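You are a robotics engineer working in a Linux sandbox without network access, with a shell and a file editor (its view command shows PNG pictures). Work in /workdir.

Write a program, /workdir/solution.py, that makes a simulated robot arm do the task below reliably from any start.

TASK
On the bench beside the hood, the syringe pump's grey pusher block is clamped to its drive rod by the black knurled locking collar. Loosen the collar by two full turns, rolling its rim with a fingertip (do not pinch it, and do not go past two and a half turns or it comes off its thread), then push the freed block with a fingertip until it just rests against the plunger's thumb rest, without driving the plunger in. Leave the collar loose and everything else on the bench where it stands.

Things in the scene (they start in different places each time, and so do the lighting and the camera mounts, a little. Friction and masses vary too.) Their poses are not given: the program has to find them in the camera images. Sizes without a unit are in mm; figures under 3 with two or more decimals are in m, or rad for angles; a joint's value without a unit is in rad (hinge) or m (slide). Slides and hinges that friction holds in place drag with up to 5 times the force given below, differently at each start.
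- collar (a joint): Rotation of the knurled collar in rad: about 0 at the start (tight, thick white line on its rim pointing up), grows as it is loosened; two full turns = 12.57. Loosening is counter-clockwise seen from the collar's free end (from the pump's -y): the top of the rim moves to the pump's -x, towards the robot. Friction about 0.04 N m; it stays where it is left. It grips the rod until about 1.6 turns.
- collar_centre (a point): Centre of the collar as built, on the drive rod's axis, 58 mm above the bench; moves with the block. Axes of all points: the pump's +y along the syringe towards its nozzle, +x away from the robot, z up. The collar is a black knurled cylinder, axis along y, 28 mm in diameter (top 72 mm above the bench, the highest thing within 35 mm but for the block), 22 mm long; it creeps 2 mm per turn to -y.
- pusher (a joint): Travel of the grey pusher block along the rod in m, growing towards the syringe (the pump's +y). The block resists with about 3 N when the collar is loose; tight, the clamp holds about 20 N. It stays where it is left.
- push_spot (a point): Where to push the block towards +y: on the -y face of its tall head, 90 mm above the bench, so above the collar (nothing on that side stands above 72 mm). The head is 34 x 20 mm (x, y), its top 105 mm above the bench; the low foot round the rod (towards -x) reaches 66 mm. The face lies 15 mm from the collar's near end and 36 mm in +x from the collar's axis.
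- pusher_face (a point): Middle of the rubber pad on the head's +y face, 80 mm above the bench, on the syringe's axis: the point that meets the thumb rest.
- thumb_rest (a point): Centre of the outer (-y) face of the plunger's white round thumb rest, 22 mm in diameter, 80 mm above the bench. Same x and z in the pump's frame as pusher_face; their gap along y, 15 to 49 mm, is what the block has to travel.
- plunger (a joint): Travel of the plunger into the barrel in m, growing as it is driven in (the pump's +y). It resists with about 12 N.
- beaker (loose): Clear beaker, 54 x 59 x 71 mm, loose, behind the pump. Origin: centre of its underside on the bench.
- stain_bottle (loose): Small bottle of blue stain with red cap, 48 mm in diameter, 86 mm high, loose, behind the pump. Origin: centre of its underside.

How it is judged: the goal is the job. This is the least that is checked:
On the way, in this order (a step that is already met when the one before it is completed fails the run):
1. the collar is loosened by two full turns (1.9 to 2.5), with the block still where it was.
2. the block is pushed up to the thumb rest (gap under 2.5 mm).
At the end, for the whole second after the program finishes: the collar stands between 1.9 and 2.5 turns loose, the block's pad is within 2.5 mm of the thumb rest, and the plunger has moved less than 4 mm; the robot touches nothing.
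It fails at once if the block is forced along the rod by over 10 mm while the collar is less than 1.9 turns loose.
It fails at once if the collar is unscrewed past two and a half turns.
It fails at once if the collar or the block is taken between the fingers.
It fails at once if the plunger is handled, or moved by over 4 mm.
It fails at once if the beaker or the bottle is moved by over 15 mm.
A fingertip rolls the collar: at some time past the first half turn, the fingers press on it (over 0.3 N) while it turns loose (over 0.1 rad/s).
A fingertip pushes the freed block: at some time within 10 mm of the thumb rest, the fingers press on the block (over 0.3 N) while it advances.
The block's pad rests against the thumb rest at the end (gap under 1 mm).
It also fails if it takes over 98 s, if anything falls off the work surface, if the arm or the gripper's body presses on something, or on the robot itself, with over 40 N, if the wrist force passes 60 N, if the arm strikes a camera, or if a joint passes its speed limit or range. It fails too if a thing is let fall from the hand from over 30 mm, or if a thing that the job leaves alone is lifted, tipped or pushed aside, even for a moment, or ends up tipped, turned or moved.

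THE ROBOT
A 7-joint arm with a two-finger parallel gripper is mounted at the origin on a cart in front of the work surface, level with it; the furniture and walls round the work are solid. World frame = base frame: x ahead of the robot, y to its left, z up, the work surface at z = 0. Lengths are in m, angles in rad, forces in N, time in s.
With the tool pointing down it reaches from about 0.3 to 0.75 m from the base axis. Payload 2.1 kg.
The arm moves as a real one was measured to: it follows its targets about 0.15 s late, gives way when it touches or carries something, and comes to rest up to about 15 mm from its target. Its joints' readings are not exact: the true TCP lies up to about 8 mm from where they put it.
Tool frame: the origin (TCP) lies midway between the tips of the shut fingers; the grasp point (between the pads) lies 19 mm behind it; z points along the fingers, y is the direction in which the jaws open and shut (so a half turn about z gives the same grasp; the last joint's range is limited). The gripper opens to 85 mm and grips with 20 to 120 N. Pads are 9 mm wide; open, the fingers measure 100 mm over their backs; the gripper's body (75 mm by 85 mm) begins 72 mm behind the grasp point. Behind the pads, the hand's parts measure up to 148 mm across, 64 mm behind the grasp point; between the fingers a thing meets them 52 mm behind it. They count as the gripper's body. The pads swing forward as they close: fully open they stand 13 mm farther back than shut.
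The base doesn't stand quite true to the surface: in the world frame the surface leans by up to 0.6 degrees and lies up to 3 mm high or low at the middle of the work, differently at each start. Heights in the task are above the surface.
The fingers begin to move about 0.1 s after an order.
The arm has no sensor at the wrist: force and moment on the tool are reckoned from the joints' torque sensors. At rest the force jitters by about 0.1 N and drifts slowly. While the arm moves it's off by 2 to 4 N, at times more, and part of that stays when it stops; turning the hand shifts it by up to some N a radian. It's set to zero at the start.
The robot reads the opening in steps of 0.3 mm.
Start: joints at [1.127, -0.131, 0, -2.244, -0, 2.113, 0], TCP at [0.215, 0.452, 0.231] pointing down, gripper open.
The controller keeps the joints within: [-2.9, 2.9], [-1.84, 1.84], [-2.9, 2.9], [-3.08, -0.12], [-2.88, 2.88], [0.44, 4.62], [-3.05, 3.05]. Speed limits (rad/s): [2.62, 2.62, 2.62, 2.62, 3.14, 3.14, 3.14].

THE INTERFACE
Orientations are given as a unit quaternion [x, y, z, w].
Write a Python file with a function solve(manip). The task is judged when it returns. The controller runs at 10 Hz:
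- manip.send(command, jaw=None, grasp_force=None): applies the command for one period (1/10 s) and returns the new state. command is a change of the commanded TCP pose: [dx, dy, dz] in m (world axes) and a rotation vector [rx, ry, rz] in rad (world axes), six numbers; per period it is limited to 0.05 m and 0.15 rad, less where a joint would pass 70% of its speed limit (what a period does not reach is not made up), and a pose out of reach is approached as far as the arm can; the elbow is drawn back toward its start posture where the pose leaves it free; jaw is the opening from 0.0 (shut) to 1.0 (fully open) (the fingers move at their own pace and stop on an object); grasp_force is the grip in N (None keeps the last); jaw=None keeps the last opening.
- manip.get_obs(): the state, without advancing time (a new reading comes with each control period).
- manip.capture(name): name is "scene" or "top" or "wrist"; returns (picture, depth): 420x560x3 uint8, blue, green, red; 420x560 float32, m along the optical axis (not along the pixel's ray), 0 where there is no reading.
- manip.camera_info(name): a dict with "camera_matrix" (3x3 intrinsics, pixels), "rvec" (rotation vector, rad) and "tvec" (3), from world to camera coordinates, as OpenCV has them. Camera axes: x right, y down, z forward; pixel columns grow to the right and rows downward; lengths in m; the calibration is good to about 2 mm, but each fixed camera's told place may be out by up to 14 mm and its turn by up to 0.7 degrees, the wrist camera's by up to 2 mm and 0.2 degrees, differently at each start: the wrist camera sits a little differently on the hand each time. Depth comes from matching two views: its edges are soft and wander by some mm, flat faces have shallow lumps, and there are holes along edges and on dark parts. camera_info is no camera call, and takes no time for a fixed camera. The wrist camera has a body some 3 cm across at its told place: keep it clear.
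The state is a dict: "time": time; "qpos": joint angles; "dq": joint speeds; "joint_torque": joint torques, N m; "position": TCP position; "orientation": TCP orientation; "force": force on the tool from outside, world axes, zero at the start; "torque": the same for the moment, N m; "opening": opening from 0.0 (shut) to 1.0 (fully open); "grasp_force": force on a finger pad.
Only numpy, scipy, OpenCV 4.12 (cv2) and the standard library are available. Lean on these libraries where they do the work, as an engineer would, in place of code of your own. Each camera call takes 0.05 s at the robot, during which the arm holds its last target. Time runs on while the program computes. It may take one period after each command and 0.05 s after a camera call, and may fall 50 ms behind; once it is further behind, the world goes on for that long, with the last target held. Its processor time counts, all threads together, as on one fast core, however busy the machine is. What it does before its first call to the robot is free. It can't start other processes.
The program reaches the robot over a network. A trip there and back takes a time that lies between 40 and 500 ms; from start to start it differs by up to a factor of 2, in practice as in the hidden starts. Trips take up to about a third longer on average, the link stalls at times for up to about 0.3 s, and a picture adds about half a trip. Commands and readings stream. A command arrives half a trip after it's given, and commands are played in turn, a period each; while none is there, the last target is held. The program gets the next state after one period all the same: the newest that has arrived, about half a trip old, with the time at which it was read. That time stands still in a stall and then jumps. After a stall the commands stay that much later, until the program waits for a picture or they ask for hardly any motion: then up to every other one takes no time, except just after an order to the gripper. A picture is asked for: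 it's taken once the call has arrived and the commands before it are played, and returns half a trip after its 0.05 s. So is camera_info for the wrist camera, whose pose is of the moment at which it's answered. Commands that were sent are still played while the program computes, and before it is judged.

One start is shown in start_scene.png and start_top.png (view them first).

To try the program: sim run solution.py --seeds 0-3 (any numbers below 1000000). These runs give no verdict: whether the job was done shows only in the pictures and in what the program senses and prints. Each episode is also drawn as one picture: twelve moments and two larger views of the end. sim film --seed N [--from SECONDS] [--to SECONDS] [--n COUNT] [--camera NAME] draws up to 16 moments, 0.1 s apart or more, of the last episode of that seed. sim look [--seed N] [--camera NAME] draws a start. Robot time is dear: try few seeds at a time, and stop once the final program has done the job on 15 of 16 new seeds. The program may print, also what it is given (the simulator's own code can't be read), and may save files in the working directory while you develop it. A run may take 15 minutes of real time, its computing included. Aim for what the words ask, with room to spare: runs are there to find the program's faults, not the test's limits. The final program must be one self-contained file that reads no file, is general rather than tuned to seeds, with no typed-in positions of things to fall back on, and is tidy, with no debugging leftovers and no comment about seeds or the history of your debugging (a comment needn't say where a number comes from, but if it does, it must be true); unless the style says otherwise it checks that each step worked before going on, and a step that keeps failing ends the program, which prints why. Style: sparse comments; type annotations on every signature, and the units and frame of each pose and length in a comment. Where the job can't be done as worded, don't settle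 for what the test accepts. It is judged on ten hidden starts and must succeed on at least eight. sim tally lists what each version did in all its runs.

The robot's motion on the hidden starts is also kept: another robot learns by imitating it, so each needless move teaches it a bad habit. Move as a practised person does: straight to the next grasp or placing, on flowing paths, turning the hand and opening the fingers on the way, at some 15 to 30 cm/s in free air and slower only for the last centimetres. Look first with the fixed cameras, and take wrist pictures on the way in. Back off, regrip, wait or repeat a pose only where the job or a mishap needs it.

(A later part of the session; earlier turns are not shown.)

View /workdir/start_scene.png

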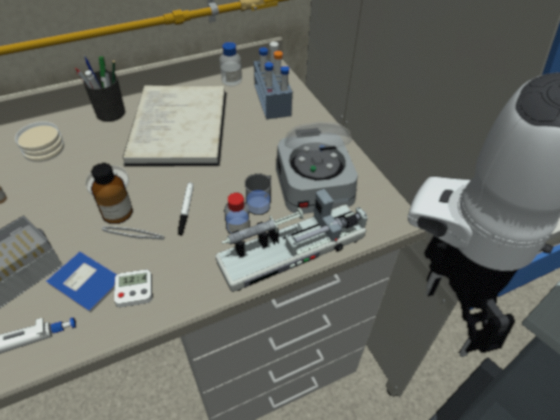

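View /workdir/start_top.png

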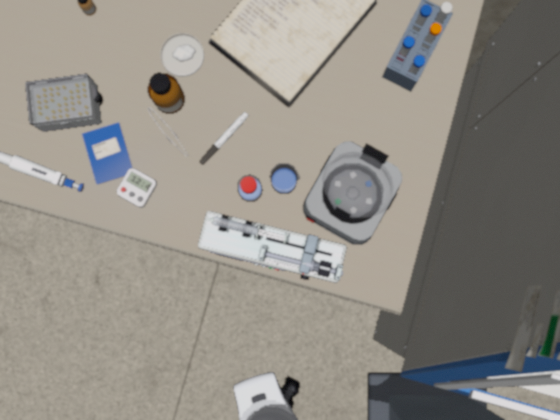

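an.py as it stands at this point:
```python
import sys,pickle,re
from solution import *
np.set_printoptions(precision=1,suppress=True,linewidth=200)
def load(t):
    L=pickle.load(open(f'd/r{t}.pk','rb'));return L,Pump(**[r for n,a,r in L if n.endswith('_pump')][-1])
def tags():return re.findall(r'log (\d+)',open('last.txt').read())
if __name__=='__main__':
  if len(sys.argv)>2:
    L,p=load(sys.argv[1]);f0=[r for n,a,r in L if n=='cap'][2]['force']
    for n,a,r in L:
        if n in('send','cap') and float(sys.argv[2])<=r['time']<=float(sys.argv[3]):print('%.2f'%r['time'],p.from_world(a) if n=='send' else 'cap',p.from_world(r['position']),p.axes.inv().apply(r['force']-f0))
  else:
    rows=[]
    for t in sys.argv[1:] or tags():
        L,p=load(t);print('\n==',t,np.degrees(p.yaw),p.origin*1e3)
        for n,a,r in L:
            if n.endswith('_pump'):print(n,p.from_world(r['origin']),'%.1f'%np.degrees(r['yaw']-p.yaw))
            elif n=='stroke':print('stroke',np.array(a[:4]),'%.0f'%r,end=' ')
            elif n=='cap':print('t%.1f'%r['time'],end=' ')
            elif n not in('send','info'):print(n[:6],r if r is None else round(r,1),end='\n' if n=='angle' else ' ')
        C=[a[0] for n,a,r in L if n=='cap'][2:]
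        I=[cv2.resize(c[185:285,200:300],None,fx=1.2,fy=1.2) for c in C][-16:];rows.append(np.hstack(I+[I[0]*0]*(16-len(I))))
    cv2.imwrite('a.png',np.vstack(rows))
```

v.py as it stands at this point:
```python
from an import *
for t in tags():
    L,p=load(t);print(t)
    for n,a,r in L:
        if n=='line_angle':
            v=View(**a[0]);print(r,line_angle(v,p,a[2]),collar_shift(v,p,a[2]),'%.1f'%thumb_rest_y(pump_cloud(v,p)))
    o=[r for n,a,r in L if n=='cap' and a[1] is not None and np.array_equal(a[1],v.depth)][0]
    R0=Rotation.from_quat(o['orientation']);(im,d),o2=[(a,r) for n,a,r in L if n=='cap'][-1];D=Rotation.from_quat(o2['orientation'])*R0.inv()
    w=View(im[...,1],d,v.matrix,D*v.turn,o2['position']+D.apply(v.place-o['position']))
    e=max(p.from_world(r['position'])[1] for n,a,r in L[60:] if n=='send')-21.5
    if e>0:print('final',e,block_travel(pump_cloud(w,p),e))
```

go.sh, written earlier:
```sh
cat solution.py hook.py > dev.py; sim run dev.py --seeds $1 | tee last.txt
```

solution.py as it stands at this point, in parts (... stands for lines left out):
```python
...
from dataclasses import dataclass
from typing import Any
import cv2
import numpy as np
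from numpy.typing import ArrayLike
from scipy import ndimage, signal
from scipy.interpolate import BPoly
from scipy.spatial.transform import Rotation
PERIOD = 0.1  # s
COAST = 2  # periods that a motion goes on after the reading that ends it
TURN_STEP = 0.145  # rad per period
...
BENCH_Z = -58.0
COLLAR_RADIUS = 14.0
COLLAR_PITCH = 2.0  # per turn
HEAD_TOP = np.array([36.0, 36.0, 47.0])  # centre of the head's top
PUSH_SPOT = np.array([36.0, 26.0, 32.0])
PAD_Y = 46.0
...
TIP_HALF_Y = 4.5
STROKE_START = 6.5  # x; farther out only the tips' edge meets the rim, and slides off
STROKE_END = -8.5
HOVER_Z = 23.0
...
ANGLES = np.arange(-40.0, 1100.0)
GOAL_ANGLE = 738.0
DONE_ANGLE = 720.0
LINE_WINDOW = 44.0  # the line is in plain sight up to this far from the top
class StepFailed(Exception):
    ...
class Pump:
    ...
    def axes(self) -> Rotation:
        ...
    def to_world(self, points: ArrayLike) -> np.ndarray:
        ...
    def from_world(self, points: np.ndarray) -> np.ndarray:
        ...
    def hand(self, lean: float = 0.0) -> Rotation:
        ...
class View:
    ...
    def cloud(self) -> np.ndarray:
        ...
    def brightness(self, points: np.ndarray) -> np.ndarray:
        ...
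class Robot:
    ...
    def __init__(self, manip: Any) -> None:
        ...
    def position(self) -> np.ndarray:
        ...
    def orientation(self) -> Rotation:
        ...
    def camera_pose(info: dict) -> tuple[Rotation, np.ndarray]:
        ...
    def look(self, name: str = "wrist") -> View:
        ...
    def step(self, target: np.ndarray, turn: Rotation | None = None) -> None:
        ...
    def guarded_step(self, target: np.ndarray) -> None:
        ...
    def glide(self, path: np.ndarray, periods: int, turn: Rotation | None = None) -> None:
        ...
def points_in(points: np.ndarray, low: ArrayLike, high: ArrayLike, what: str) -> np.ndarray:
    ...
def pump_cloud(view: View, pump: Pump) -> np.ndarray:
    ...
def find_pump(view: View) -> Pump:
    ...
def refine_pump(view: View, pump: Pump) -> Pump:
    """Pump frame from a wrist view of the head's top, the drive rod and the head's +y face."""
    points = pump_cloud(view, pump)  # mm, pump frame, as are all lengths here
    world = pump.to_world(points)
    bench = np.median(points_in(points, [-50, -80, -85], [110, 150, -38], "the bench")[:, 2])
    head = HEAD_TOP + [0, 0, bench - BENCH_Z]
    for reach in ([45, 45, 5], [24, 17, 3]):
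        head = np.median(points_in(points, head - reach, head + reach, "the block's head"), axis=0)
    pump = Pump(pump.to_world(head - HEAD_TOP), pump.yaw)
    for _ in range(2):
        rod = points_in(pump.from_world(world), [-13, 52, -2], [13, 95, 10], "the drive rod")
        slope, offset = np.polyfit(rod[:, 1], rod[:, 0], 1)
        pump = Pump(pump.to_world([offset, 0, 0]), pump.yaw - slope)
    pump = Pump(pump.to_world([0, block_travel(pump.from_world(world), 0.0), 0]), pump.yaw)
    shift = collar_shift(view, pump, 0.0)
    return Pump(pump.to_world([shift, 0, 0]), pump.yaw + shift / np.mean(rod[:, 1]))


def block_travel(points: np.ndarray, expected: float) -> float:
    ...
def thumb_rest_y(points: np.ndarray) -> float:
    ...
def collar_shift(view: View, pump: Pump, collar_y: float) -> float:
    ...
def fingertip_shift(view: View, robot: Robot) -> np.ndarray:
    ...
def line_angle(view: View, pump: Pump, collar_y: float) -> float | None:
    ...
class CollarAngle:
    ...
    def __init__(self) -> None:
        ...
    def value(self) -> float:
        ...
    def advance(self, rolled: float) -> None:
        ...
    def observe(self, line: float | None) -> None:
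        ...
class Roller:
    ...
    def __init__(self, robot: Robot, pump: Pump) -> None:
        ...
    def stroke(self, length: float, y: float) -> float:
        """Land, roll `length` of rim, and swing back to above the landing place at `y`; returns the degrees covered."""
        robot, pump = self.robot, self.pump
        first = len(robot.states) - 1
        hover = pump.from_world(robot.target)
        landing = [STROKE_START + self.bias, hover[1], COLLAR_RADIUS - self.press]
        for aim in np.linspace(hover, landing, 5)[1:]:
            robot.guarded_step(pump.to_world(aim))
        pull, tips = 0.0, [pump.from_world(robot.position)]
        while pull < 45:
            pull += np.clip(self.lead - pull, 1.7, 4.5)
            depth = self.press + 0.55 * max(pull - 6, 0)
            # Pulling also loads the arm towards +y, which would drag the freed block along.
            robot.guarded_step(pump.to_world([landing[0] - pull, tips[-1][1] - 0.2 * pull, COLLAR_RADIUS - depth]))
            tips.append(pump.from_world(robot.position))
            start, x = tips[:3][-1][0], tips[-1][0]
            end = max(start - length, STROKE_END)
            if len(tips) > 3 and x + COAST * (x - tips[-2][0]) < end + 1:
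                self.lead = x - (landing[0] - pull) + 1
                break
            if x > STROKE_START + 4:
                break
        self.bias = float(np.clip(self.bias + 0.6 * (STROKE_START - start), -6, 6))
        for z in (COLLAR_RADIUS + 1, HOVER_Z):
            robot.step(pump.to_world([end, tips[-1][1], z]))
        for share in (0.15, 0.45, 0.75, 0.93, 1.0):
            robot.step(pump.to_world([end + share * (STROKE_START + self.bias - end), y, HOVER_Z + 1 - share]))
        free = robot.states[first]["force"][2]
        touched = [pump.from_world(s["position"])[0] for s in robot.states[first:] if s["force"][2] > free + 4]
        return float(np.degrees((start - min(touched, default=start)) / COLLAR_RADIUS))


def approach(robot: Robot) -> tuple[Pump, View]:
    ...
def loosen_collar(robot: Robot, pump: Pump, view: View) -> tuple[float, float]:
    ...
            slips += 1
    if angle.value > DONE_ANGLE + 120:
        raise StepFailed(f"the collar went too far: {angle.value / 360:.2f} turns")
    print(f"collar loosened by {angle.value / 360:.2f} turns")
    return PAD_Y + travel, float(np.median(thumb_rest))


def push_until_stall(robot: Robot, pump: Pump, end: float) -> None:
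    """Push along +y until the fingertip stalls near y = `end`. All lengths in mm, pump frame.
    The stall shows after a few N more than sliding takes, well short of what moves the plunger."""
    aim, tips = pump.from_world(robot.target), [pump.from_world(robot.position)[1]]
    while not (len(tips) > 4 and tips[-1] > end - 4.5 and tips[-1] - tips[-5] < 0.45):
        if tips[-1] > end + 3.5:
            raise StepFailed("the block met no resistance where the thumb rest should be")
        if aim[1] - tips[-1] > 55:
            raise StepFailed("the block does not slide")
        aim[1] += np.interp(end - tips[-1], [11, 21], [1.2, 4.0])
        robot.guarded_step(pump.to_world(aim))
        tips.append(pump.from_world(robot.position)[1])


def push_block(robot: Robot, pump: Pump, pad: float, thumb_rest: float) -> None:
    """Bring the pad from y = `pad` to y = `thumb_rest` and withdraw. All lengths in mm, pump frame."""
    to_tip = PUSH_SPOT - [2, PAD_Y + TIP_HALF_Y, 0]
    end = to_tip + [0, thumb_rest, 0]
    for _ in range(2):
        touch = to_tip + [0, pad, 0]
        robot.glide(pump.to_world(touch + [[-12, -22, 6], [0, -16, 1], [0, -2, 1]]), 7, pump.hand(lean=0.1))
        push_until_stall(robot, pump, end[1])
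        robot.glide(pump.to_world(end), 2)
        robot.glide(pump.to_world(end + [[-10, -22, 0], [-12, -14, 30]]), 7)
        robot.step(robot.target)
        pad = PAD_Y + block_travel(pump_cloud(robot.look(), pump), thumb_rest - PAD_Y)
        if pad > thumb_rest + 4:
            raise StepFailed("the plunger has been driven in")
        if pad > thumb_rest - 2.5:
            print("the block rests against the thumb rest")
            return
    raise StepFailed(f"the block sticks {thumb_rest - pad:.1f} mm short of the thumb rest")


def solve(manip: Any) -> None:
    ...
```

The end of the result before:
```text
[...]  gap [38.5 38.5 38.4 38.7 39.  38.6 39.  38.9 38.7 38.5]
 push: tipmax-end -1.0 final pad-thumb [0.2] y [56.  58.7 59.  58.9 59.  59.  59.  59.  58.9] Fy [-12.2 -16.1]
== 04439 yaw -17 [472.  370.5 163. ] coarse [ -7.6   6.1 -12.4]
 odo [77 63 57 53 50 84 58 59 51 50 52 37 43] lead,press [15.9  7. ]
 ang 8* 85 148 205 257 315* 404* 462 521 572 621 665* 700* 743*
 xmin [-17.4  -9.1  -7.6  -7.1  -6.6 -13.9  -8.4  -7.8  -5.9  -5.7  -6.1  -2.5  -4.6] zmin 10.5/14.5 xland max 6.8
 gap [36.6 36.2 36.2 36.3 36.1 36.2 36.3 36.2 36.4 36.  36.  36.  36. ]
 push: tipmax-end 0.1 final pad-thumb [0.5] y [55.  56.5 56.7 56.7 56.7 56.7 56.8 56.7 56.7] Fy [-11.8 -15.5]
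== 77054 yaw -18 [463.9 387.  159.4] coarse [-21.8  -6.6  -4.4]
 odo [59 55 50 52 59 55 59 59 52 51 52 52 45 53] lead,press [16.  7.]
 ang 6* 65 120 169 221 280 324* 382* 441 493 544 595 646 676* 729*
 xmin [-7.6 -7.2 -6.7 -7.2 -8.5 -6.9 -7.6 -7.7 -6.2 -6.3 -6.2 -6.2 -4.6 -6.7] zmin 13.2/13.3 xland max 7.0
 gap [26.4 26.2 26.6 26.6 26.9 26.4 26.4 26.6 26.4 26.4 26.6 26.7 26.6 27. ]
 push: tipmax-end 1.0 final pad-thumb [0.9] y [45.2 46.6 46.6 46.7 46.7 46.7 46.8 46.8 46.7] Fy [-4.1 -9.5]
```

```bash
cd /workdir; python3 an.py 93363 19.5 25;  python3 an.py 93363 29.5 32; cat > v.py <<'E'
from an import *
for t in tags():
    L,p=load(t);S=[(n,r['time']) for n,a,r in L if n in('send','cap')]
    print(t,S[0],[round(S[i][1]-S[i-1][1],2) for i in range(1,len(S)) if S[i][0]=='cap'])
E
python3 v.py
```

View /workdir/a.png

```text
19.50 [-11.9  -6.7  -0.9] [ 2.9 -2.8 13.3] [ 4.7 -3.6 15.4]
19.59 [-13.6  -7.2  -1.8] [ 0.8 -2.9 13.3] [ 4.7 -2.4 14.9]
19.71 [-15.3  -7.6  -2.7] [-1.7 -3.  13.3] [ 3.7 -2.  16.1]
19.80 [-17.   -8.   -3.7] [-3.4 -3.  13.2] [ 4.3 -2.4 16.4]
19.90 [-18.7  -8.5  -4.6] [-4.9 -3.1 13.1] [ 4.  -2.4 16.4]
20.01 [-8.5 -3.1 15. ] [-7.1 -3.2 12.9] [ 2.1 -1.2 16.3]
20.11 [-8.5 -3.1 23. ] [-11.   -3.5  11.8] [ 0.1 -0.6 15.4]
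20.20 [-6.  -2.7 23.9] [-14.2  -2.9  11.1] [-1.5 -3.7  7.2]
20.30 [-0.9 -2.7 23.5] [-12.8  -2.6  12.6] [-0.6 -2.1  0.8]
20.41 [ 4.2 -2.7 23.2] [-8.6 -0.2 17.1] [-1.4 -1.2  1.5]
20.51 [ 7.2 -2.7 23.1] [-4.7  0.2 20.5] [-0.6 -3.4  2. ]
20.61 [ 8.4 -2.7 23. ] [-0.8 -1.3 22. ] [ 0.5 -1.9  1.8]
20.85 cap [ 6.7 -2.7 21.6] [ 1.3 -2.2  2.8]
20.86 [ 8.4 -2.7 19. ] [ 6.8 -2.6 21.5] [ 1.4 -2.1  3. ]
21.06 [ 8.4 -2.7 19. ] [ 7.5 -1.9 20.6] [ 1.4 -2.6  2.1]
21.16 [ 8.4 -2.7 15. ] [ 7.5 -1.9 20.8] [ 1.  -2.6  1.9]
21.27 [ 8.4 -2.7 11. ] [ 7.3 -2.1 19.8] [-0.2 -2.3  2.1]
21.37 [ 8.4 -2.7  7. ] [ 7.  -2.5 17.8] [ 0.4 -1.5  2.1]
21.46 [ 3.9 -3.4  7. ] [ 6.7 -2.9 15.6] [ 0.4 -0.9  2.9]
21.57 [-0.6 -4.7  5.3] [ 6.6 -3.  13.7] [-1.5 -3.8  7.7]
21.67 [-5.1 -5.7  2.9] [ 6.6 -3.1 13.6] [-1.9 -3.3  9.1]
21.76 [-6.8 -6.1  1.9] [ 6.5 -3.1 13.5] [-1.2 -3.4 10.1]
21.87 [-8.5 -6.5  1. ] [ 6.  -3.1 13.3] [ 1.4 -2.9 12.3]
21.95 [-10.2  -6.8   0.1] [ 5.5 -3.3 13.2] [ 4.  -1.1 11.9]
22.06 [-11.9  -7.4  -0.9] [ 4.2 -3.3 13.3] [ 5.  -1.7 13.6]
22.16 [-13.6  -7.7  -1.8] [ 2.  -3.4 13.3] [ 4.6 -1.4 15.1]
22.25 [-15.3  -8.1  -2.7] [ 0.  -3.5 13.3] [ 3.5 -1.3 15.2]
22.37 [-17.   -8.6  -3.7] [-2.5 -3.6 13.2] [ 4.1 -1.5 14.8]
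22.47 [-18.7  -9.   -4.6] [-4.1 -3.7 13.2] [ 4.3 -0.8 16. ]
22.55 [-20.4  -9.4  -5.5] [-5.4 -3.7 13.1] [ 4.5 -1.5 16.8]
22.66 [-8.5 -3.7 15. ] [-8.  -3.9 12.7] [ 3.3 -1.3 17.8]
22.76 [-8.5 -3.7 23. ] [-12.7  -4.2  11.1] [-0.7 -0.5 17. ]
22.87 [-6.  -3.3 23.9] [-19.3  -5.2   6.1] [-0.5 -1.8  1.8]
22.96 [-0.9 -3.3 23.5] [-19.   -6.6   4.5] [-7.6 -2.6 -0.7]
23.07 [ 4.1 -3.3 23.2] [-15.9  -4.   10.7] [-0.5 -1.8 -0. ]
23.17 [ 7.2 -3.3 23.1] [-7.9 -0.3 19.1] [ 0.3 -2.4  2. ]
23.26 [ 8.3 -3.3 23. ] [-2.7 -0.8 22.5] [-0.2 -0.9  2.5]
23.57 cap [ 6.4 -3.2 21.3] [ 1. -2.  1.]
23.68 [ 8.3 -3.3 19. ] [ 7.1 -2.4 20.7] [ 0.9 -2.2  1.4]
23.78 [ 8.3 -3.3 15. ] [ 7.2 -2.3 20.7] [ 0.7 -2.4  1. ]
23.88 [ 8.3 -3.3 11. ] [ 7.2 -2.3 20.5] [ 0.4 -2.9  2.1]
23.98 [ 8.3 -3.3  7. ] [ 6.9 -2.7 18.4] [ 0.3 -3.   1.2]
24.08 [ 3.8 -3.6  7. ] [ 6.2 -3.6 13.9] [ 1.  -3.4  4.6]
24.18 [-0.7 -5.4  5.3] [ 6.4 -3.5 13.6] [-1.3 -4.7  8.3]
24.28 [-5.2 -6.2  2.9] [ 6.3 -3.5 13.6] [-0.7 -5.   9.4]
24.38 [-7.7 -6.7  1.5] [ 6.  -3.5 13.4] [ 1.2 -5.6 11.7]
24.48 [-9.4 -7.   0.6] [ 5.4 -3.7 13.3] [ 5.4 -3.4 11.8]
24.58 [-11.1  -7.6  -0.4] [ 4.3 -3.7 13.2] [ 5.9 -3.9 13.4]
24.68 [-12.8  -7.9  -1.3] [ 2.  -3.8 13.2] [ 5.2 -2.3 16.4]
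24.78 [-14.5  -8.4  -2.2] [-0.5 -3.9 13.3] [ 5.3 -1.9 16.5]
24.88 [-5.6 -3.9 15. ] [-2.6 -4.  13.2] [ 3.2 -1.7 16.3]
24.98 [-5.6 -3.9 23. ] [-4.2 -4.1 13.2] [ 2.4 -2.  17.1]
29.51 [34.  58.6 33. ] [31.3 23.4 32.4] [ -2.  -15.8   4.7]
29.60 [34.  62.6 33. ] [31.3 27.3 32.4] [  0.7 -17.1   6.6]
29.70 [34.  66.6 33. ] [31.3 31.7 32.4] [ -1.1 -14.8   4.9]
29.81 [34.  70.6 33. ] [31.3 36.2 32.4] [ -2.1 -14.2   5. ]
29.91 [34.  74.6 33. ] [31.3 40.2 32.4] [ -1.8 -15.5   5.5]
30.00 [34.  78.3 33. ] [31.3 43.9 32.4] [ -0.3 -14.7   4.6]
30.11 [34.  80.9 33. ] [31.3 48.3 32.4] [ -0.9 -14.5   5. ]
30.21 [34.  82.3 33. ] [31.3 52.3 32.4] [ -0.9 -13.9   5.9]
30.31 [34.  83.5 33. ] [31.3 56.  32.4] [ -1.2 -13.5   5.9]
30.40 [34.  84.7 33. ] [31.3 58.7 32.4] [ -1.5 -13.7   5.4]
30.51 [34.  85.9 33. ] [31.2 59.  32.4] [ -1.9 -16.    6.7]
30.61 [34.  87.1 33. ] [31.2 58.9 32.4] [ -1.5 -16.7   6.3]
30.70 [34.  88.3 33. ] [31.2 59.  32.4] [ -1.9 -17.    6.5]
30.81 [34.  89.5 33. ] [31.2 59.  32.5] [ -1.6 -17.3   6.7]
30.91 [34.  84.6 32.8] [31.2 59.  32.5] [ -1.6 -18.    7. ]
30.99 [34.  74.8 32.5] [31.2 59.  32.5] [ -1.4 -17.8   6.6]
31.11 [34.  64.9 32.2] [31.2 58.9 32.5] [ -1.6 -17.5   7.1]
31.21 [34. 60. 32.] [31.4 58.6 32.4] [ -3.6 -13.8   7.2]
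31.31 [32.8 57.4 32.1] [31.5 57.9 32.2] [-3.8 -6.   6.5]
31.41 [30.5 52.8 33.1] [32.2 57.5 31.5] [-2.7 -2.7  4.1]
31.50 [27.6 47.7 36.2] [34.2 57.  29.5] [-1.9 -1.4  3.4]
31.59 [24.6 44.2 43.7] [35.3 55.6 27.5] [-0.3 -2.8  2. ]
31.71 [23.  44.1 51.8] [34.  52.  27.7] [-0.5 -1.7  0.6]
31.81 [22.3 45.1 58.4] [31.7 48.5 32.1] [-0.3 -2.9  0.2]
31.91 [22. 46. 62.] [30.1 46.5 40.8] [ 1.2 -1.4  0.5]
42422 ('cap', 0.2667) [0.39, 0.23, 0.22, 0.23, 0.22, 0.31, 0.22, 0.31, 0.32, 0.23, 0.22, 0.25, 0.22, 0.22, 0.22, 0.22, 0.2]
02842 ('cap', 0.3167) [0.27, 0.24, 0.28, 0.27, 0.26, 0.4, 0.27, 0.26, 0.26, 0.26, 0.26, 0.27, 0.26, 0.27, 0.27, 0.26]
16954 ('cap', 0.25) [0.35, 0.19, 0.2, 0.19, 0.21, 0.3, 0.2, 0.31, 0.2, 0.2, 0.21, 0.2, 0.21, 0.18, 0.19, 0.18, 0.32]
93363 ('cap', 0.2917) [0.27, 0.23, 0.25, 0.25, 0.25, 0.26, 0.25, 0.27, 0.24, 0.31, 0.27, 0.25, 0.23]
04439 ('cap', 0.2417) [0.26, 0.18, 0.24, 0.22, 0.21, 0.39, 0.21, 0.23, 0.21, 0.22, 0.21, 0.28, 0.19, 0.21, 0.29, 0.21]
77054 ('cap', 0.2583) [0.23, 0.23, 0.21, 0.22, 0.22, 0.22, 0.32, 0.23, 0.21, 0.22, 0.22, 0.23, 0.21, 0.22, 0.21, 0.22, 0.22]
```

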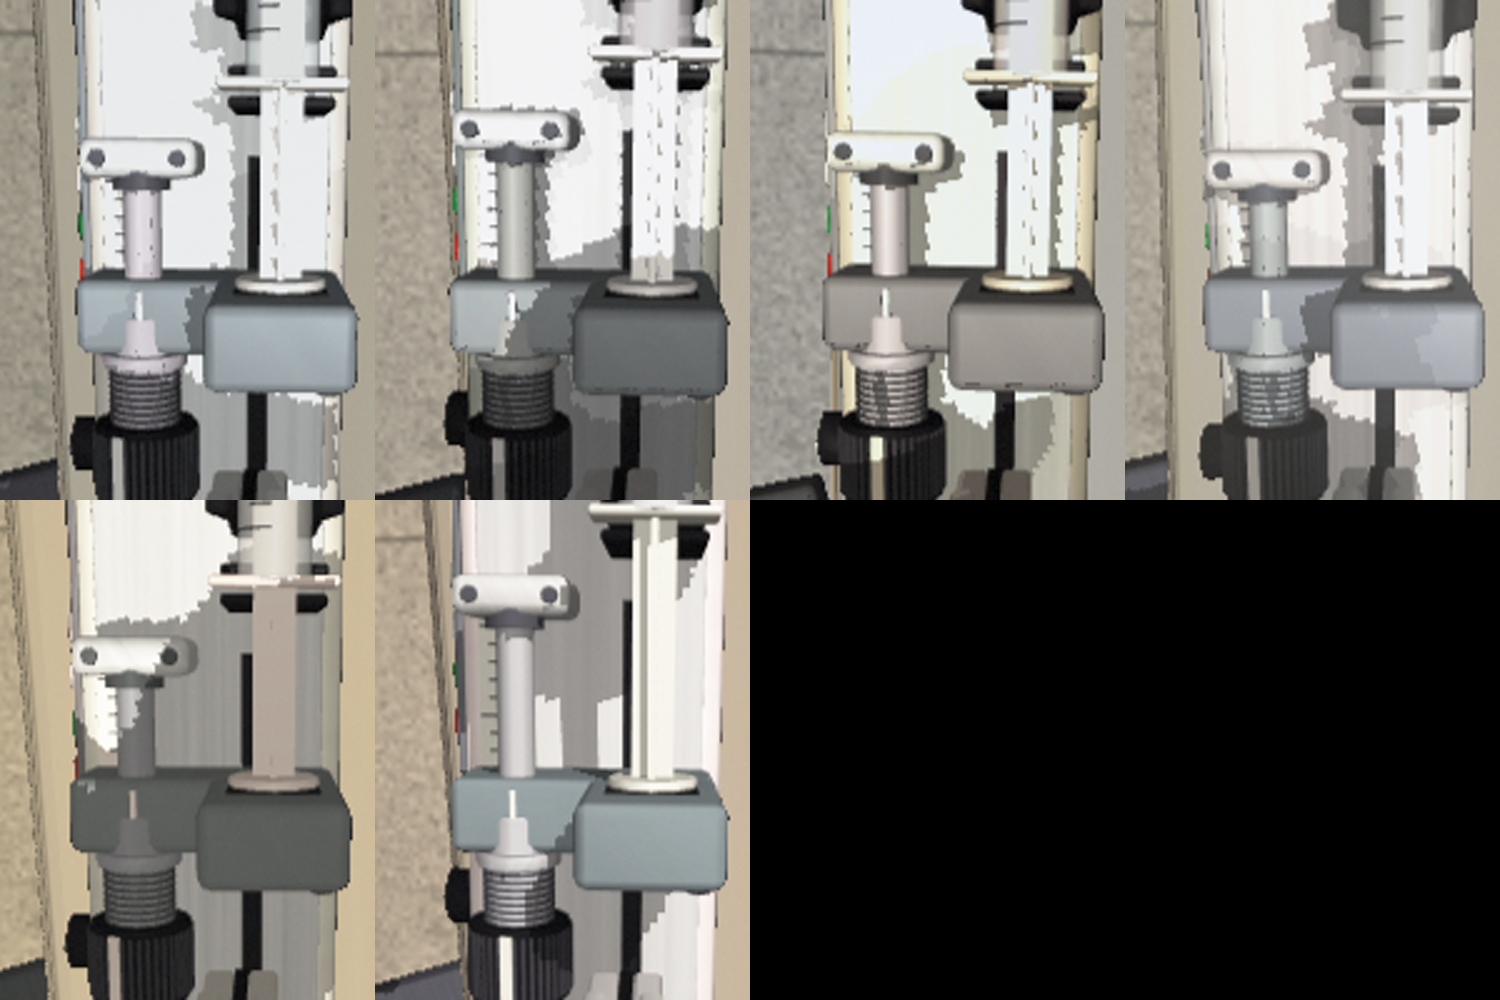

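```bash
cd /workdir; python3 - <<'E'
s=open('solution.py').read()
def r(a,b):
    global s
    assert s.count(a)==1,a
    s=s.replace(a,b)
r('''            end = max(start - length, STROKE_END)
            if len(tips) > 3 and x + COAST * (x - tips[-2][0]) < end + 1:
''','''            end = max(start - length, self.limit)
            speed = tips[-2][0] - x  # per period
            coasting = COAST * max(speed, 1.9) if speed > 0.7 else 0.0
            if len(tips) > 3 and x - coasting < end + 1:
''')
r("comes to rest\n\n    def stroke","comes to rest\n        self.limit = STROKE_END  # x; drawn in when a stroke runs on over the collar's shoulder\n\n    def stroke")
r("        return float(np.degrees((start - min(touched, default=start)) / COLLAR_RADIUS))",
"""        reached = min(touched, default=start)
        if reached < STROKE_END - 3:
            self.limit = min(self.limit + 0.8, STROKE_END + 3)
        return float(np.degrees((start - reached) / COLLAR_RADIUS))""")
r("[11, 21]","[13, 23]")
r('''end: float) -> None:
    """Push along +y until the fingertip stalls near y = `end`. All lengths in mm, pump frame.
    The stall shows after a few N more than sliding takes, well short of what moves the plunger."""''',
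'''end: float, least_aim: float) -> float:
    """Push along +y, aiming at least as far as `least_aim`, until the fingertip stalls near y = `end`;
    returns the last aim's y. All lengths in mm, pump frame.
    The stall shows after a few N more than sliding takes, short of what moves the plunger."""''')
r("    while not (len(tips) > 4","    while aim[1] < least_aim or not (len(tips) > 4")
r("        tips.append(pump.from_world(robot.position)[1])\n","        tips.append(pump.from_world(robot.position)[1])\n    return float(aim[1])\n")
r("    for _ in range(2):\n        touch","    least_aim = end[1]\n    for _ in range(2):\n        touch")
r("        push_until_stall(robot, pump, end[1])","        least_aim = push_until_stall(robot, pump, end[1], least_aim) + 4")
r('print("the block rests against the thumb rest")','print(f"block stopped by the thumb rest, its pad seen {pad - thumb_rest:+.1f} mm from where that stood")')
open('solution.py','w').write(s)
E
sh go.sh 9,12,13 | grep -v drawn; python3 sm.py; sed -n '/^class Roller/,$p' solution.py
```

```text
seed 9: ran (39.92 s, 0.14 s of it while the program computed)
  peaks (forces smoothed over 0.04 s; joint_speed as a share of its limit): {'wrist_N': 16.7, 'joint_speed': 0.4}
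  printed:
    collar loosened by 2.06 turns
    block stopped by the thumb rest, its pad seen +0.3 mm from where that stood
    log 93363
seed 12: ran (39.43 s, 0.17 s of it while the program computed)
  peaks (forces smoothed over 0.04 s; joint_speed as a share of its limit): {'wrist_N': 17.44, 'joint_speed': 0.41}
  printed:
    collar loosened by 2.06 turns
    block stopped by the thumb rest, its pad seen +0.6 mm from where that stood
    log 13131
seed 13: ran (41.38 s, 0.18 s of it while the program computed)
  peaks (forces smoothed over 0.04 s; joint_speed as a share of its limit): {'wrist_N': 15.44, 'joint_speed': 0.41}
  printed:
    collar loosened by 2.02 turns
    block stopped by the thumb rest, its pad seen +0.8 mm from where that stood
    log 02843
3 run
== 93363 yaw -14 [477.  376.4 162.6] coarse [ 7.3  7.9 -4. ]
 odo [77 47 54 54 52 65 64 85 48 50 55 33 41] lead,press [15.6  7. ]
 ang 4* 81 127 180 234 285 363* 426 511 559 608 667* 701* 743*
 xmin [-12.6  -8.1  -9.   -6.9  -6.6  -9.7  -9.1 -14.2  -6.   -5.6  -8.4  -2.4  -4.3] zmin 10.8/13.4 xland max 6.6
 gap [38.5 39.  38.7 38.5 38.7 38.7 38.9 39.1 38.9 39.  38.8 38.5 38.6]
 push: tipmax-end -0.9 final pad-thumb [0.3] y [56.5 58.9 58.9 58.9 58.9 58.9 58.9 59.  58.9] Fy [-12.5 -14.4]
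== 13131 yaw -17 [464.4 417.5 164.6] coarse [-9.7 10.8 -6.9]
 odo [57 54 52 59 64 61 52 51 61 53 63 50 60] lead,press [13.6  7. ]
 ang 1* 58 112 165 224 287 354* 406* 457 518 571 633 682* 743*
 xmin [ -8.4  -8.9  -7.   -8.2  -9.7  -8.9  -6.1  -6.1  -8.6  -6.5 -10.   -6.5  -8.4] zmin 11.7/12.3 xland max 6.7
 gap [33.6 33.5 33.4 33.6 33.3 33.4 33.6 33.4 33.1 33.3 33.  33.3 33.5]
 push: tipmax-end -1.1 final pad-thumb [0.6] y [52.2 52.9 52.9 52.9 52.9 53.  53.  53.  52.9] Fy [-12.8 -15.8]
== 02843 yaw -16 [471.  411.  163.8] coarse [ 6.3 14.3 -3.3]
 odo [61 74 54 50 51 51 51 52 53 52 63 53 38 53] lead,press [14.5  7. ]
 ang -1* 60 134 188 237 288 333* 384* 436 489 540 603 655 675* 729*
 xmin [ -8.9 -13.6  -7.1  -5.5  -6.   -5.9  -5.8  -6.2  -6.4  -6.3  -8.7  -6.4  -2.8  -6.4] zmin 11.2/12.7 xland max 6.7
 gap [40.2 40.2 40.3 40.3 40.2 40.3 40.5 40.  40.3 39.9 39.8 40.2 39.9 40. ]
 push: tipmax-end -0.7 final pad-thumb [0.8] y [59.6 60.2 60.2 60.2 60.3 60.3 60.3 60.3 60.2] Fy [ -7.5 -11.7]
class Roller:
    """Strokes over the collar's top. The arm is a spring: it presses by aiming below the rim and
    pulls by aiming ahead of the fingertip. All lengths in mm, pump frame."""

    def __init__(self, robot: Robot, pump: Pump) -> None:
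        self.robot, self.pump = robot, pump
        self.press = 7.0  # aim below the rim on landing
        self.lead = 8.0  # pull that can be taken up quickly, before the collar starts to turn
        self.bias = 0.0  # aim along x that makes up for where the arm comes to rest
        self.limit = STROKE_END  # x; drawn in when a stroke runs on over the collar's shoulder

    def stroke(self, length: float, y: float) -> float:
        """Land, roll `length` of rim, and swing back to above the landing place at `y`; returns the degrees covered."""
        robot, pump = self.robot, self.pump
        first = len(robot.states) - 1
        hover = pump.from_world(robot.target)
        landing = [STROKE_START + self.bias, hover[1], COLLAR_RADIUS - self.press]
        for aim in np.linspace(hover, landing, 5)[1:]:
            robot.guarded_step(pump.to_world(aim))
        pull, tips = 0.0, [pump.from_world(robot.position)]
        while pull < 45:
            pull += np.clip(self.lead - pull, 1.7, 4.5)
            depth = self.press + 0.55 * max(pull - 6, 0)
            # Pulling also loads the arm towards +y, which would drag the freed block along.
            robot.guarded_step(pump.to_world([landing[0] - pull, tips[-1][1] - 0.2 * pull, COLLAR_RADIUS - depth]))
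            tips.append(pump.from_world(robot.position))
            start, x = tips[:3][-1][0], tips[-1][0]
            end = max(start - length, self.limit)
            speed = tips[-2][0] - x  # per period
            coasting = COAST * max(speed, 1.9) if speed > 0.7 else 0.0
            if len(tips) > 3 and x - coasting < end + 1:
                self.lead = x - (landing[0] - pull) + 1
                break
            if x > STROKE_START + 4:
                break
        self.bias = float(np.clip(self.bias + 0.6 * (STROKE_START - start), -6, 6))
        for z in (COLLAR_RADIUS + 1, HOVER_Z):
            robot.step(pump.to_world([end, tips[-1][1], z]))
        for share in (0.15, 0.45, 0.75, 0.93, 1.0):
            robot.step(pump.to_world([end + share * (STROKE_START + self.bias - end), y, HOVER_Z + 1 - share]))
        free = robot.states[first]["force"][2]
        touched = [pump.from_world(s["position"])[0] for s in robot.states[first:] if s["force"][2] > free + 4]
        reached = min(touched, default=start)
        if reached < STROKE_END - 3:
            self.limit = min(self.limit + 0.8, STROKE_END + 3)
        return float(np.degrees((start - reached) / COLLAR_RADIUS))


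def approach(robot: Robot) -> tuple[Pump, View]:
    """Bring the fingertips above the first landing place; returns the pump's frame and the view from there."""
    pump = find_pump(robot.look("top"))
    robot.glide(pump.to_world([[-60, -12, 85], [0, -12, 62]]), 15, pump.hand())  # mm, pump frame
    robot.step(robot.target)
    pump = refine_pump(robot.look(), pump)
    robot.glide(pump.to_world([STROKE_START - 1, 3, HOVER_Z + 1]), 7, pump.hand())  # the arm drifts to -y as it sinks
    robot.step(robot.target)
    view = robot.look()
    shift = fingertip_shift(view, robot)
    robot.wrist_place -= robot.orientation.inv().apply(shift)
    view.place -= shift
    return refine_pump(view, pump), view


def loosen_collar(robot: Robot, pump: Pump, view: View) -> tuple[float, float]:
    """Stroke until the white line has come round twice.
    Returns the y of the pad and of the thumb rest as seen meanwhile, mm, pump frame."""
    roller, angle = Roller(robot, pump), CollarAngle()
    line = line_angle(view, pump, 0.0)
    if line is None:
        raise StepFailed("cannot see the collar's white line")
    angle.observe(line)
    travel, thumb_rest, slips = 0.0, [], 0
    while angle.value < DONE_ANGLE:
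        before = angle.value
        if slips > 4 or robot.states[-1]["time"] > 84:
            raise StepFailed(f"the collar will not roll on from {before / 360:.2f} turns")
        left = np.radians(GOAL_ANGLE - before) * COLLAR_RADIUS  # mm of rim
        length = left / 2 if 1.1 < left / (STROKE_START - STROKE_END) < 2 else left  # the last two strokes share it
        creep = -COLLAR_PITCH * before / 360
        rolled = roller.stroke(length, travel + creep)
        angle.advance(rolled)
        view = robot.look()
        points = pump_cloud(view, pump)
        travel = block_travel(points, travel)
        thumb_rest.append(thumb_rest_y(points))
        angle.observe(line_angle(view, pump, travel + creep))
        if angle.value - before < max(0.5 * rolled, 8):
            roller.press += 3
            slips += 1
    if angle.value > DONE_ANGLE + 120:
        raise StepFailed(f"the collar went too far: {angle.value / 360:.2f} turns")
    print(f"collar loosened by {angle.value / 360:.2f} turns")
    return PAD_Y + travel, float(np.median(thumb_rest))


def push_until_stall(robot: Robot, pump: Pump, end: float, least_aim: float) -> float:
    """Push along +y, aiming at least as far as `least_aim`, until the fingertip stalls near y = `end`;
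    returns the last aim's y. All lengths in mm, pump frame.
    The stall shows after a few N more than sliding takes, short of what moves the plunger."""
    aim, tips = pump.from_world(robot.target), [pump.from_world(robot.position)[1]]
    while aim[1] < least_aim or not (len(tips) > 4 and tips[-1] > end - 4.5 and tips[-1] - tips[-5] < 0.45):
        if tips[-1] > end + 3.5:
            raise StepFailed("the block met no resistance where the thumb rest should be")
        if aim[1] - tips[-1] > 55:
            raise StepFailed("the block does not slide")
        aim[1] += np.interp(end - tips[-1], [13, 23], [1.2, 4.0])
        robot.guarded_step(pump.to_world(aim))
        tips.append(pump.from_world(robot.position)[1])
    return float(aim[1])


def push_block(robot: Robot, pump: Pump, pad: float, thumb_rest: float) -> None:
    """Bring the pad from y = `pad` to y = `thumb_rest` and withdraw. All lengths in mm, pump frame."""
    to_tip = PUSH_SPOT - [2, PAD_Y + TIP_HALF_Y, 0]
    end = to_tip + [0, thumb_rest, 0]
    least_aim = end[1]
    for _ in range(2):
        touch = to_tip + [0, pad, 0]
        robot.glide(pump.to_world(touch + [[-12, -22, 6], [0, -16, 1], [0, -2, 1]]), 7, pump.hand(lean=0.1))
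        least_aim = push_until_stall(robot, pump, end[1], least_aim) + 4
        robot.glide(pump.to_world(end), 2)
        robot.glide(pump.to_world(end + [[-10, -22, 0], [-12, -14, 30]]), 7)
        robot.step(robot.target)
        pad = PAD_Y + block_travel(pump_cloud(robot.look(), pump), thumb_rest - PAD_Y)
        if pad > thumb_rest + 4:
            raise StepFailed("the plunger has been driven in")
        if pad > thumb_rest - 2.5:
            print(f"block stopped by the thumb rest, its pad seen {pad - thumb_rest:+.1f} mm from where that stood")
            return
    raise StepFailed(f"the block sticks {thumb_rest - pad:.1f} mm short of the thumb rest")


def solve(manip: Any) -> None:
    robot = Robot(manip)
    try:
        pump, view = approach(robot)
        pad, thumb_rest = loosen_collar(robot, pump, view)
        push_block(robot, pump, pad, thumb_rest)
    except StepFailed as reason:
        print(f"stopped: {reason}")
        robot.glide(robot.position + [[0, 0, 0], [0, 0, 0.04]], 8)  # m, world: unload and rise clear
```

```bash
cd /workdir; sim run solution.py --seeds 100-107
```

```text
seed 100: ran (42.98 s, 0.11 s of it while the program computed)
  peaks (forces smoothed over 0.04 s; joint_speed as a share of its limit): {'wrist_N': 17.35, 'joint_speed': 0.42}
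  printed:
    collar loosened by 2.06 turns
    block stopped by the thumb rest, its pad seen +0.3 mm from where that stood
seed 101: ran (40.81 s, 0.08 s of it while the program computed)
  peaks (forces smoothed over 0.04 s; joint_speed as a share of its limit): {'wrist_N': 14.74, 'joint_speed': 0.41}
  printed:
    collar loosened by 2.05 turns
    block stopped by the thumb rest, its pad seen +0.1 mm from where that stood
seed 102: ran (40.33 s, 0.1 s of it while the program computed)
  peaks (forces smoothed over 0.04 s; joint_speed as a share of its limit): {'wrist_N': 17.94, 'joint_speed': 0.41}
  printed:
    collar loosened by 2.07 turns
    block stopped by the thumb rest, its pad seen +0.2 mm from where that stood
seed 103: ran (39.33 s, 0.13 s of it while the program computed)
  peaks (forces smoothed over 0.04 s; joint_speed as a share of its limit): {'wrist_N': 16.82, 'joint_speed': 0.41}
  printed:
    collar loosened by 2.00 turns
    block stopped by the thumb rest, its pad seen +0.3 mm from where that stood
seed 104: ran (40.85 s, 0.07 s of it while the program computed)
  peaks (forces smoothed over 0.04 s; joint_speed as a share of its limit): {'wrist_N': 15.76, 'joint_speed': 0.42}
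  printed:
    collar loosened by 2.06 turns
    block stopped by the thumb rest, its pad seen +0.6 mm from where that stood
seed 105: ran (40.02 s, 0.07 s of it while the program computed)
  peaks (forces smoothed over 0.04 s; joint_speed as a share of its limit): {'wrist_N': 17.64, 'joint_speed': 0.4}
  printed:
    collar loosened by 2.02 turns
    block stopped by the thumb rest, its pad seen +0.0 mm from where that stood
seed 106: ran (41.73 s, 0.09 s of it while the program computed)
  peaks (forces smoothed over 0.04 s; joint_speed as a share of its limit): {'wrist_N': 17.62, 'joint_speed': 0.41}
  printed:
    collar loosened by 2.03 turns
    block stopped by the thumb rest, its pad seen +0.3 mm from where that stood
seed 107: ran (43.62 s, 0.08 s of it while the program computed)
  peaks (forces smoothed over 0.04 s; joint_speed as a share of its limit): {'wrist_N': 17.35, 'joint_speed': 0.41}
  printed:
    collar loosened by 2.05 turns
    block stopped by the thumb rest, its pad seen +0.9 mm from where that stood
seed 100 drawn, picture: /workdir/pics/film_35_100.png
seed 101 drawn, picture: /workdir/pics/film_35_101.png
seed 102 drawn, picture: /workdir/pics/film_35_102.png
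seed 103 drawn, picture: /workdir/pics/film_35_103.png
seed 104 drawn, picture: /workdir/pics/film_35_104.png
seed 105 drawn, picture: /workdir/pics/film_35_105.png
seed 106 drawn, picture: /workdir/pics/film_35_106.png
seed 107 drawn, picture: /workdir/pics/film_35_107.png
8 run
```

```bash
cd /workdir; ls pics | grep -q '_115.png' || sim run solution.py --seeds 108-115 | grep -v drawn; sim tally; python3 - <<'E'
import cv2,glob,numpy as np
I=[cv2.imread(sorted(glob.glob(f'pics/film_*_{s}.png'))[-1])[675:1010,140:560] for s in range(100,116)]
cv2.imwrite('a.png',np.vstack([np.hstack(I[i:i+4]) for i in range(0,16,4)]))
E
```

View /workdir/a.png

```text
seed 108: ran (41.23 s, 0.09 s of it while the program computed)
  peaks (forces smoothed over 0.04 s; joint_speed as a share of its limit): {'wrist_N': 17.38, 'joint_speed': 0.41}
  printed:
    collar loosened by 2.04 turns
    block stopped by the thumb rest, its pad seen +1.3 mm from where that stood
seed 109: ran (40.24 s, 0.09 s of it while the program computed)
  peaks (forces smoothed over 0.04 s; joint_speed as a share of its limit): {'wrist_N': 17.24, 'joint_speed': 0.41}
  printed:
    collar loosened by 2.00 turns
    block stopped by the thumb rest, its pad seen +0.1 mm from where that stood
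seed 110: ran (42.92 s, 0.09 s of it while the program computed)
  peaks (forces smoothed over 0.04 s; joint_speed as a share of its limit): {'wrist_N': 18.42, 'joint_speed': 0.41}
  printed:
    collar loosened by 2.03 turns
    block stopped by the thumb rest, its pad seen +0.6 mm from where that stood
seed 111: ran (41.12 s, 0.08 s of it while the program computed)
  peaks (forces smoothed over 0.04 s; joint_speed as a share of its limit): {'wrist_N': 16.93, 'joint_speed': 0.41}
  printed:
    collar loosened by 2.03 turns
    block stopped by the thumb rest, its pad seen +0.3 mm from where that stood
seed 112: ran (42.54 s, 0.07 s of it while the program computed)
  peaks (forces smoothed over 0.04 s; joint_speed as a share of its limit): {'wrist_N': 15.83, 'joint_speed': 0.41}
  printed:
    collar loosened by 2.05 turns
    block stopped by the thumb rest, its pad seen +0.9 mm from where that stood
seed 113: ran (39.23 s, 0.07 s of it while the program computed)
  peaks (forces smoothed over 0.04 s; joint_speed as a share of its limit): {'wrist_N': 16.81, 'joint_speed': 0.41}
  printed:
    collar loosened by 2.03 turns
    block stopped by the thumb rest, its pad seen -0.2 mm from where that stood
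seed 114: ran (42.48 s, 0.09 s of it while the program computed)
  peaks (forces smoothed over 0.04 s; joint_speed as a share of its limit): {'wrist_N': 18.09, 'joint_speed': 0.41}
  printed:
    collar loosened by 2.09 turns
    block stopped by the thumb rest, its pad seen +0.1 mm from where that stood
seed 115: ran (40.96 s, 0.07 s of it while the program computed)
  peaks (forces smoothed over 0.04 s; joint_speed as a share of its limit): {'wrist_N': 18.68, 'joint_speed': 0.41}
  printed:
    collar loosened by 2.04 turns
    block stopped by the thumb rest, its pad seen +0.5 mm from where that stood
8 run
version 1, cap.py: 6 runs, on seeds 0-5; peak wrist force 0 N, highest fall 0 mm, largest shift of a thing to be left alone 0 mm
version 2, p1.py: 1 runs, on seeds 0; peak wrist force 1 N, highest fall 0 mm, largest shift of a thing to be left alone 0 mm
version 3, p2.py: 1 runs, on seeds 0; peak wrist force 22 N, highest fall 0 mm, largest shift of a thing to be left alone 0 mm
version 4, dev.py: 3 runs, on seeds 0-2; peak wrist force 48 N, highest fall 0 mm, largest shift of a thing to be left alone 0 mm
version 5, dev.py: 3 runs, on seeds 1-3; peak wrist force 17 N, highest fall 0 mm, largest shift of a thing to be left alone 0 mm
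version 6, dev.py: 4 runs, on seeds 4-7; peak wrist force 21 N, highest fall 0 mm, largest shift of a thing to be left alone 0 mm
version 7, dev.py: 6 runs, on seeds 6-11; peak wrist force 17 N, highest fall 0 mm, largest shift of a thing to be left alone 0 mm
version 8, dev.py: 3 runs, on seeds 9,12-13; peak wrist force 17 N, highest fall 0 mm, largest shift of a thing to be left alone 0 mm
version 9, solution.py as it stands: 16 runs, on seeds 100-115; peak wrist force 19 N, highest fall 0 mm, largest shift of a thing to be left alone 0 mm
```

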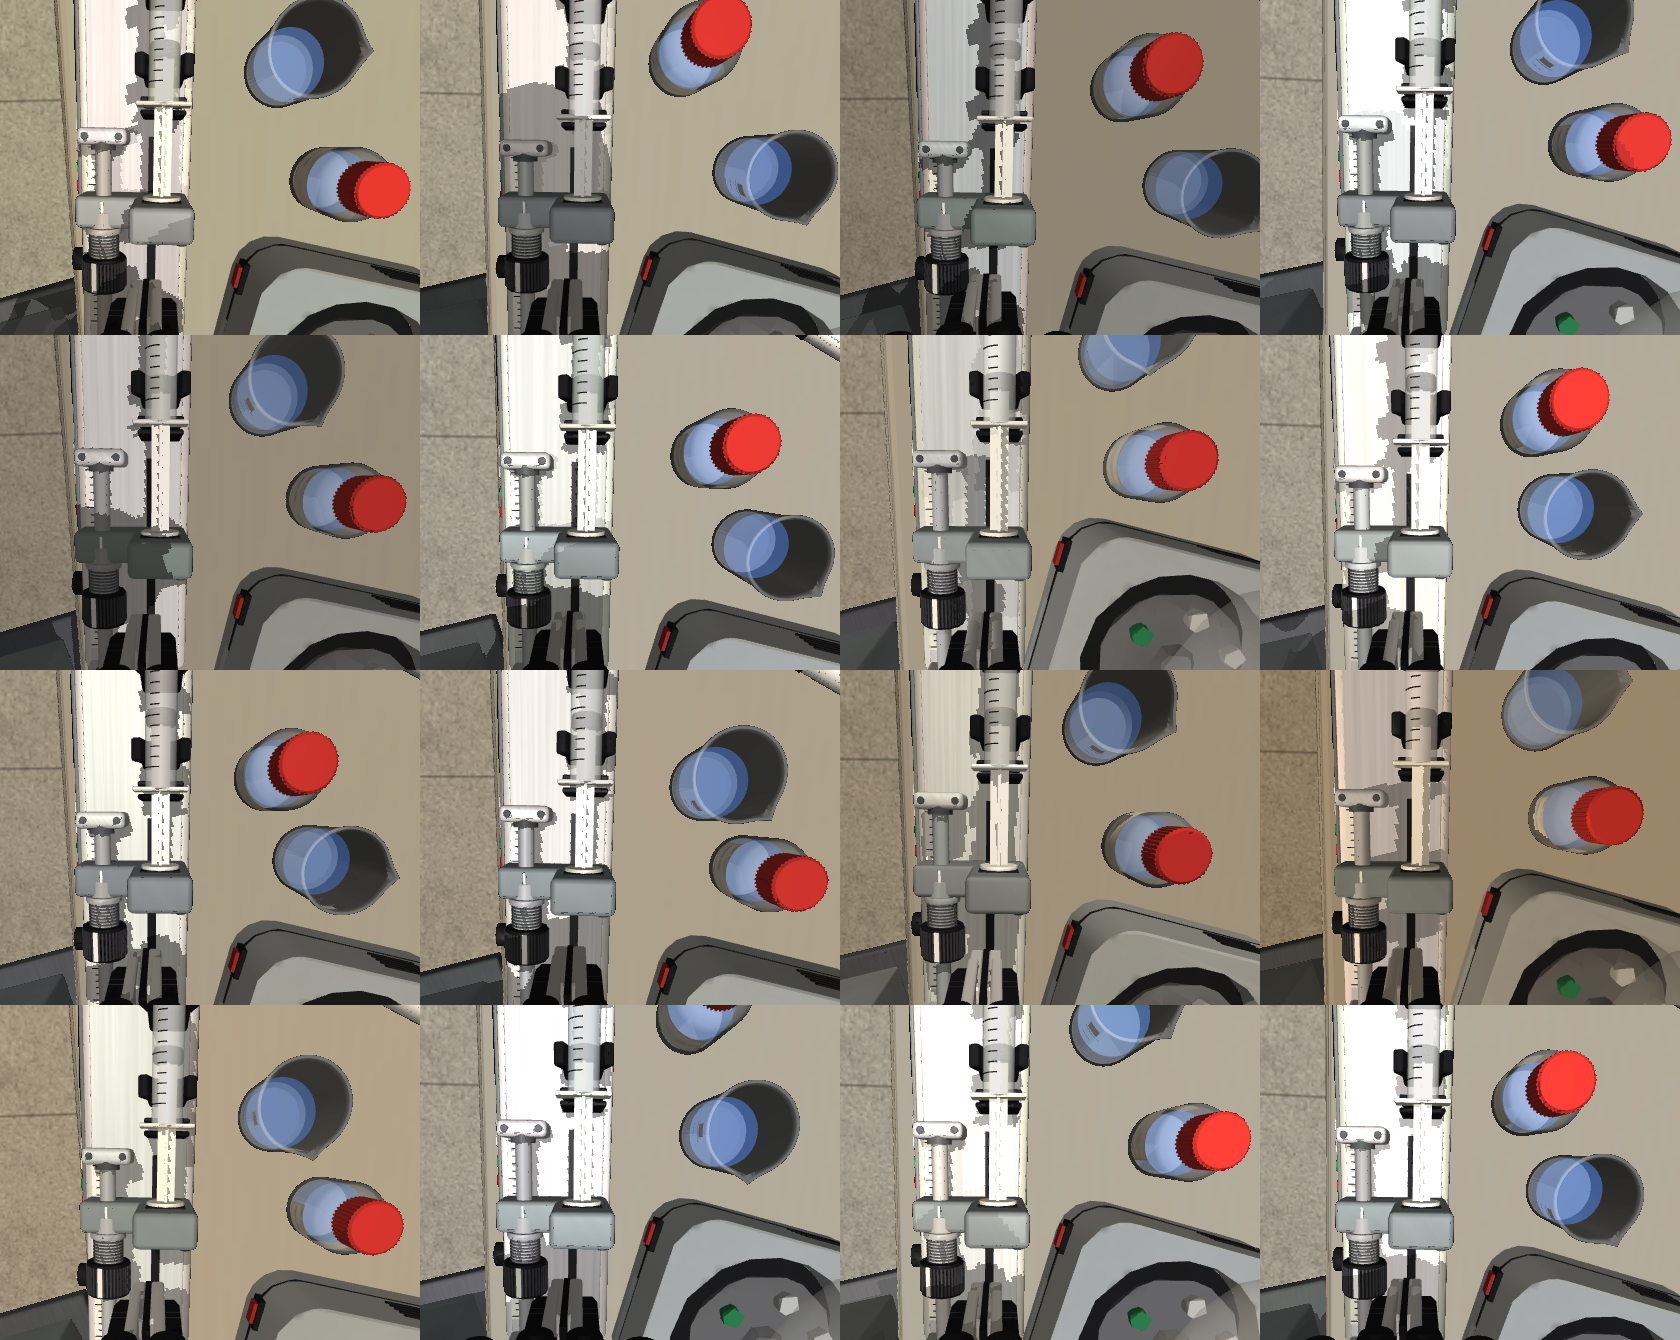

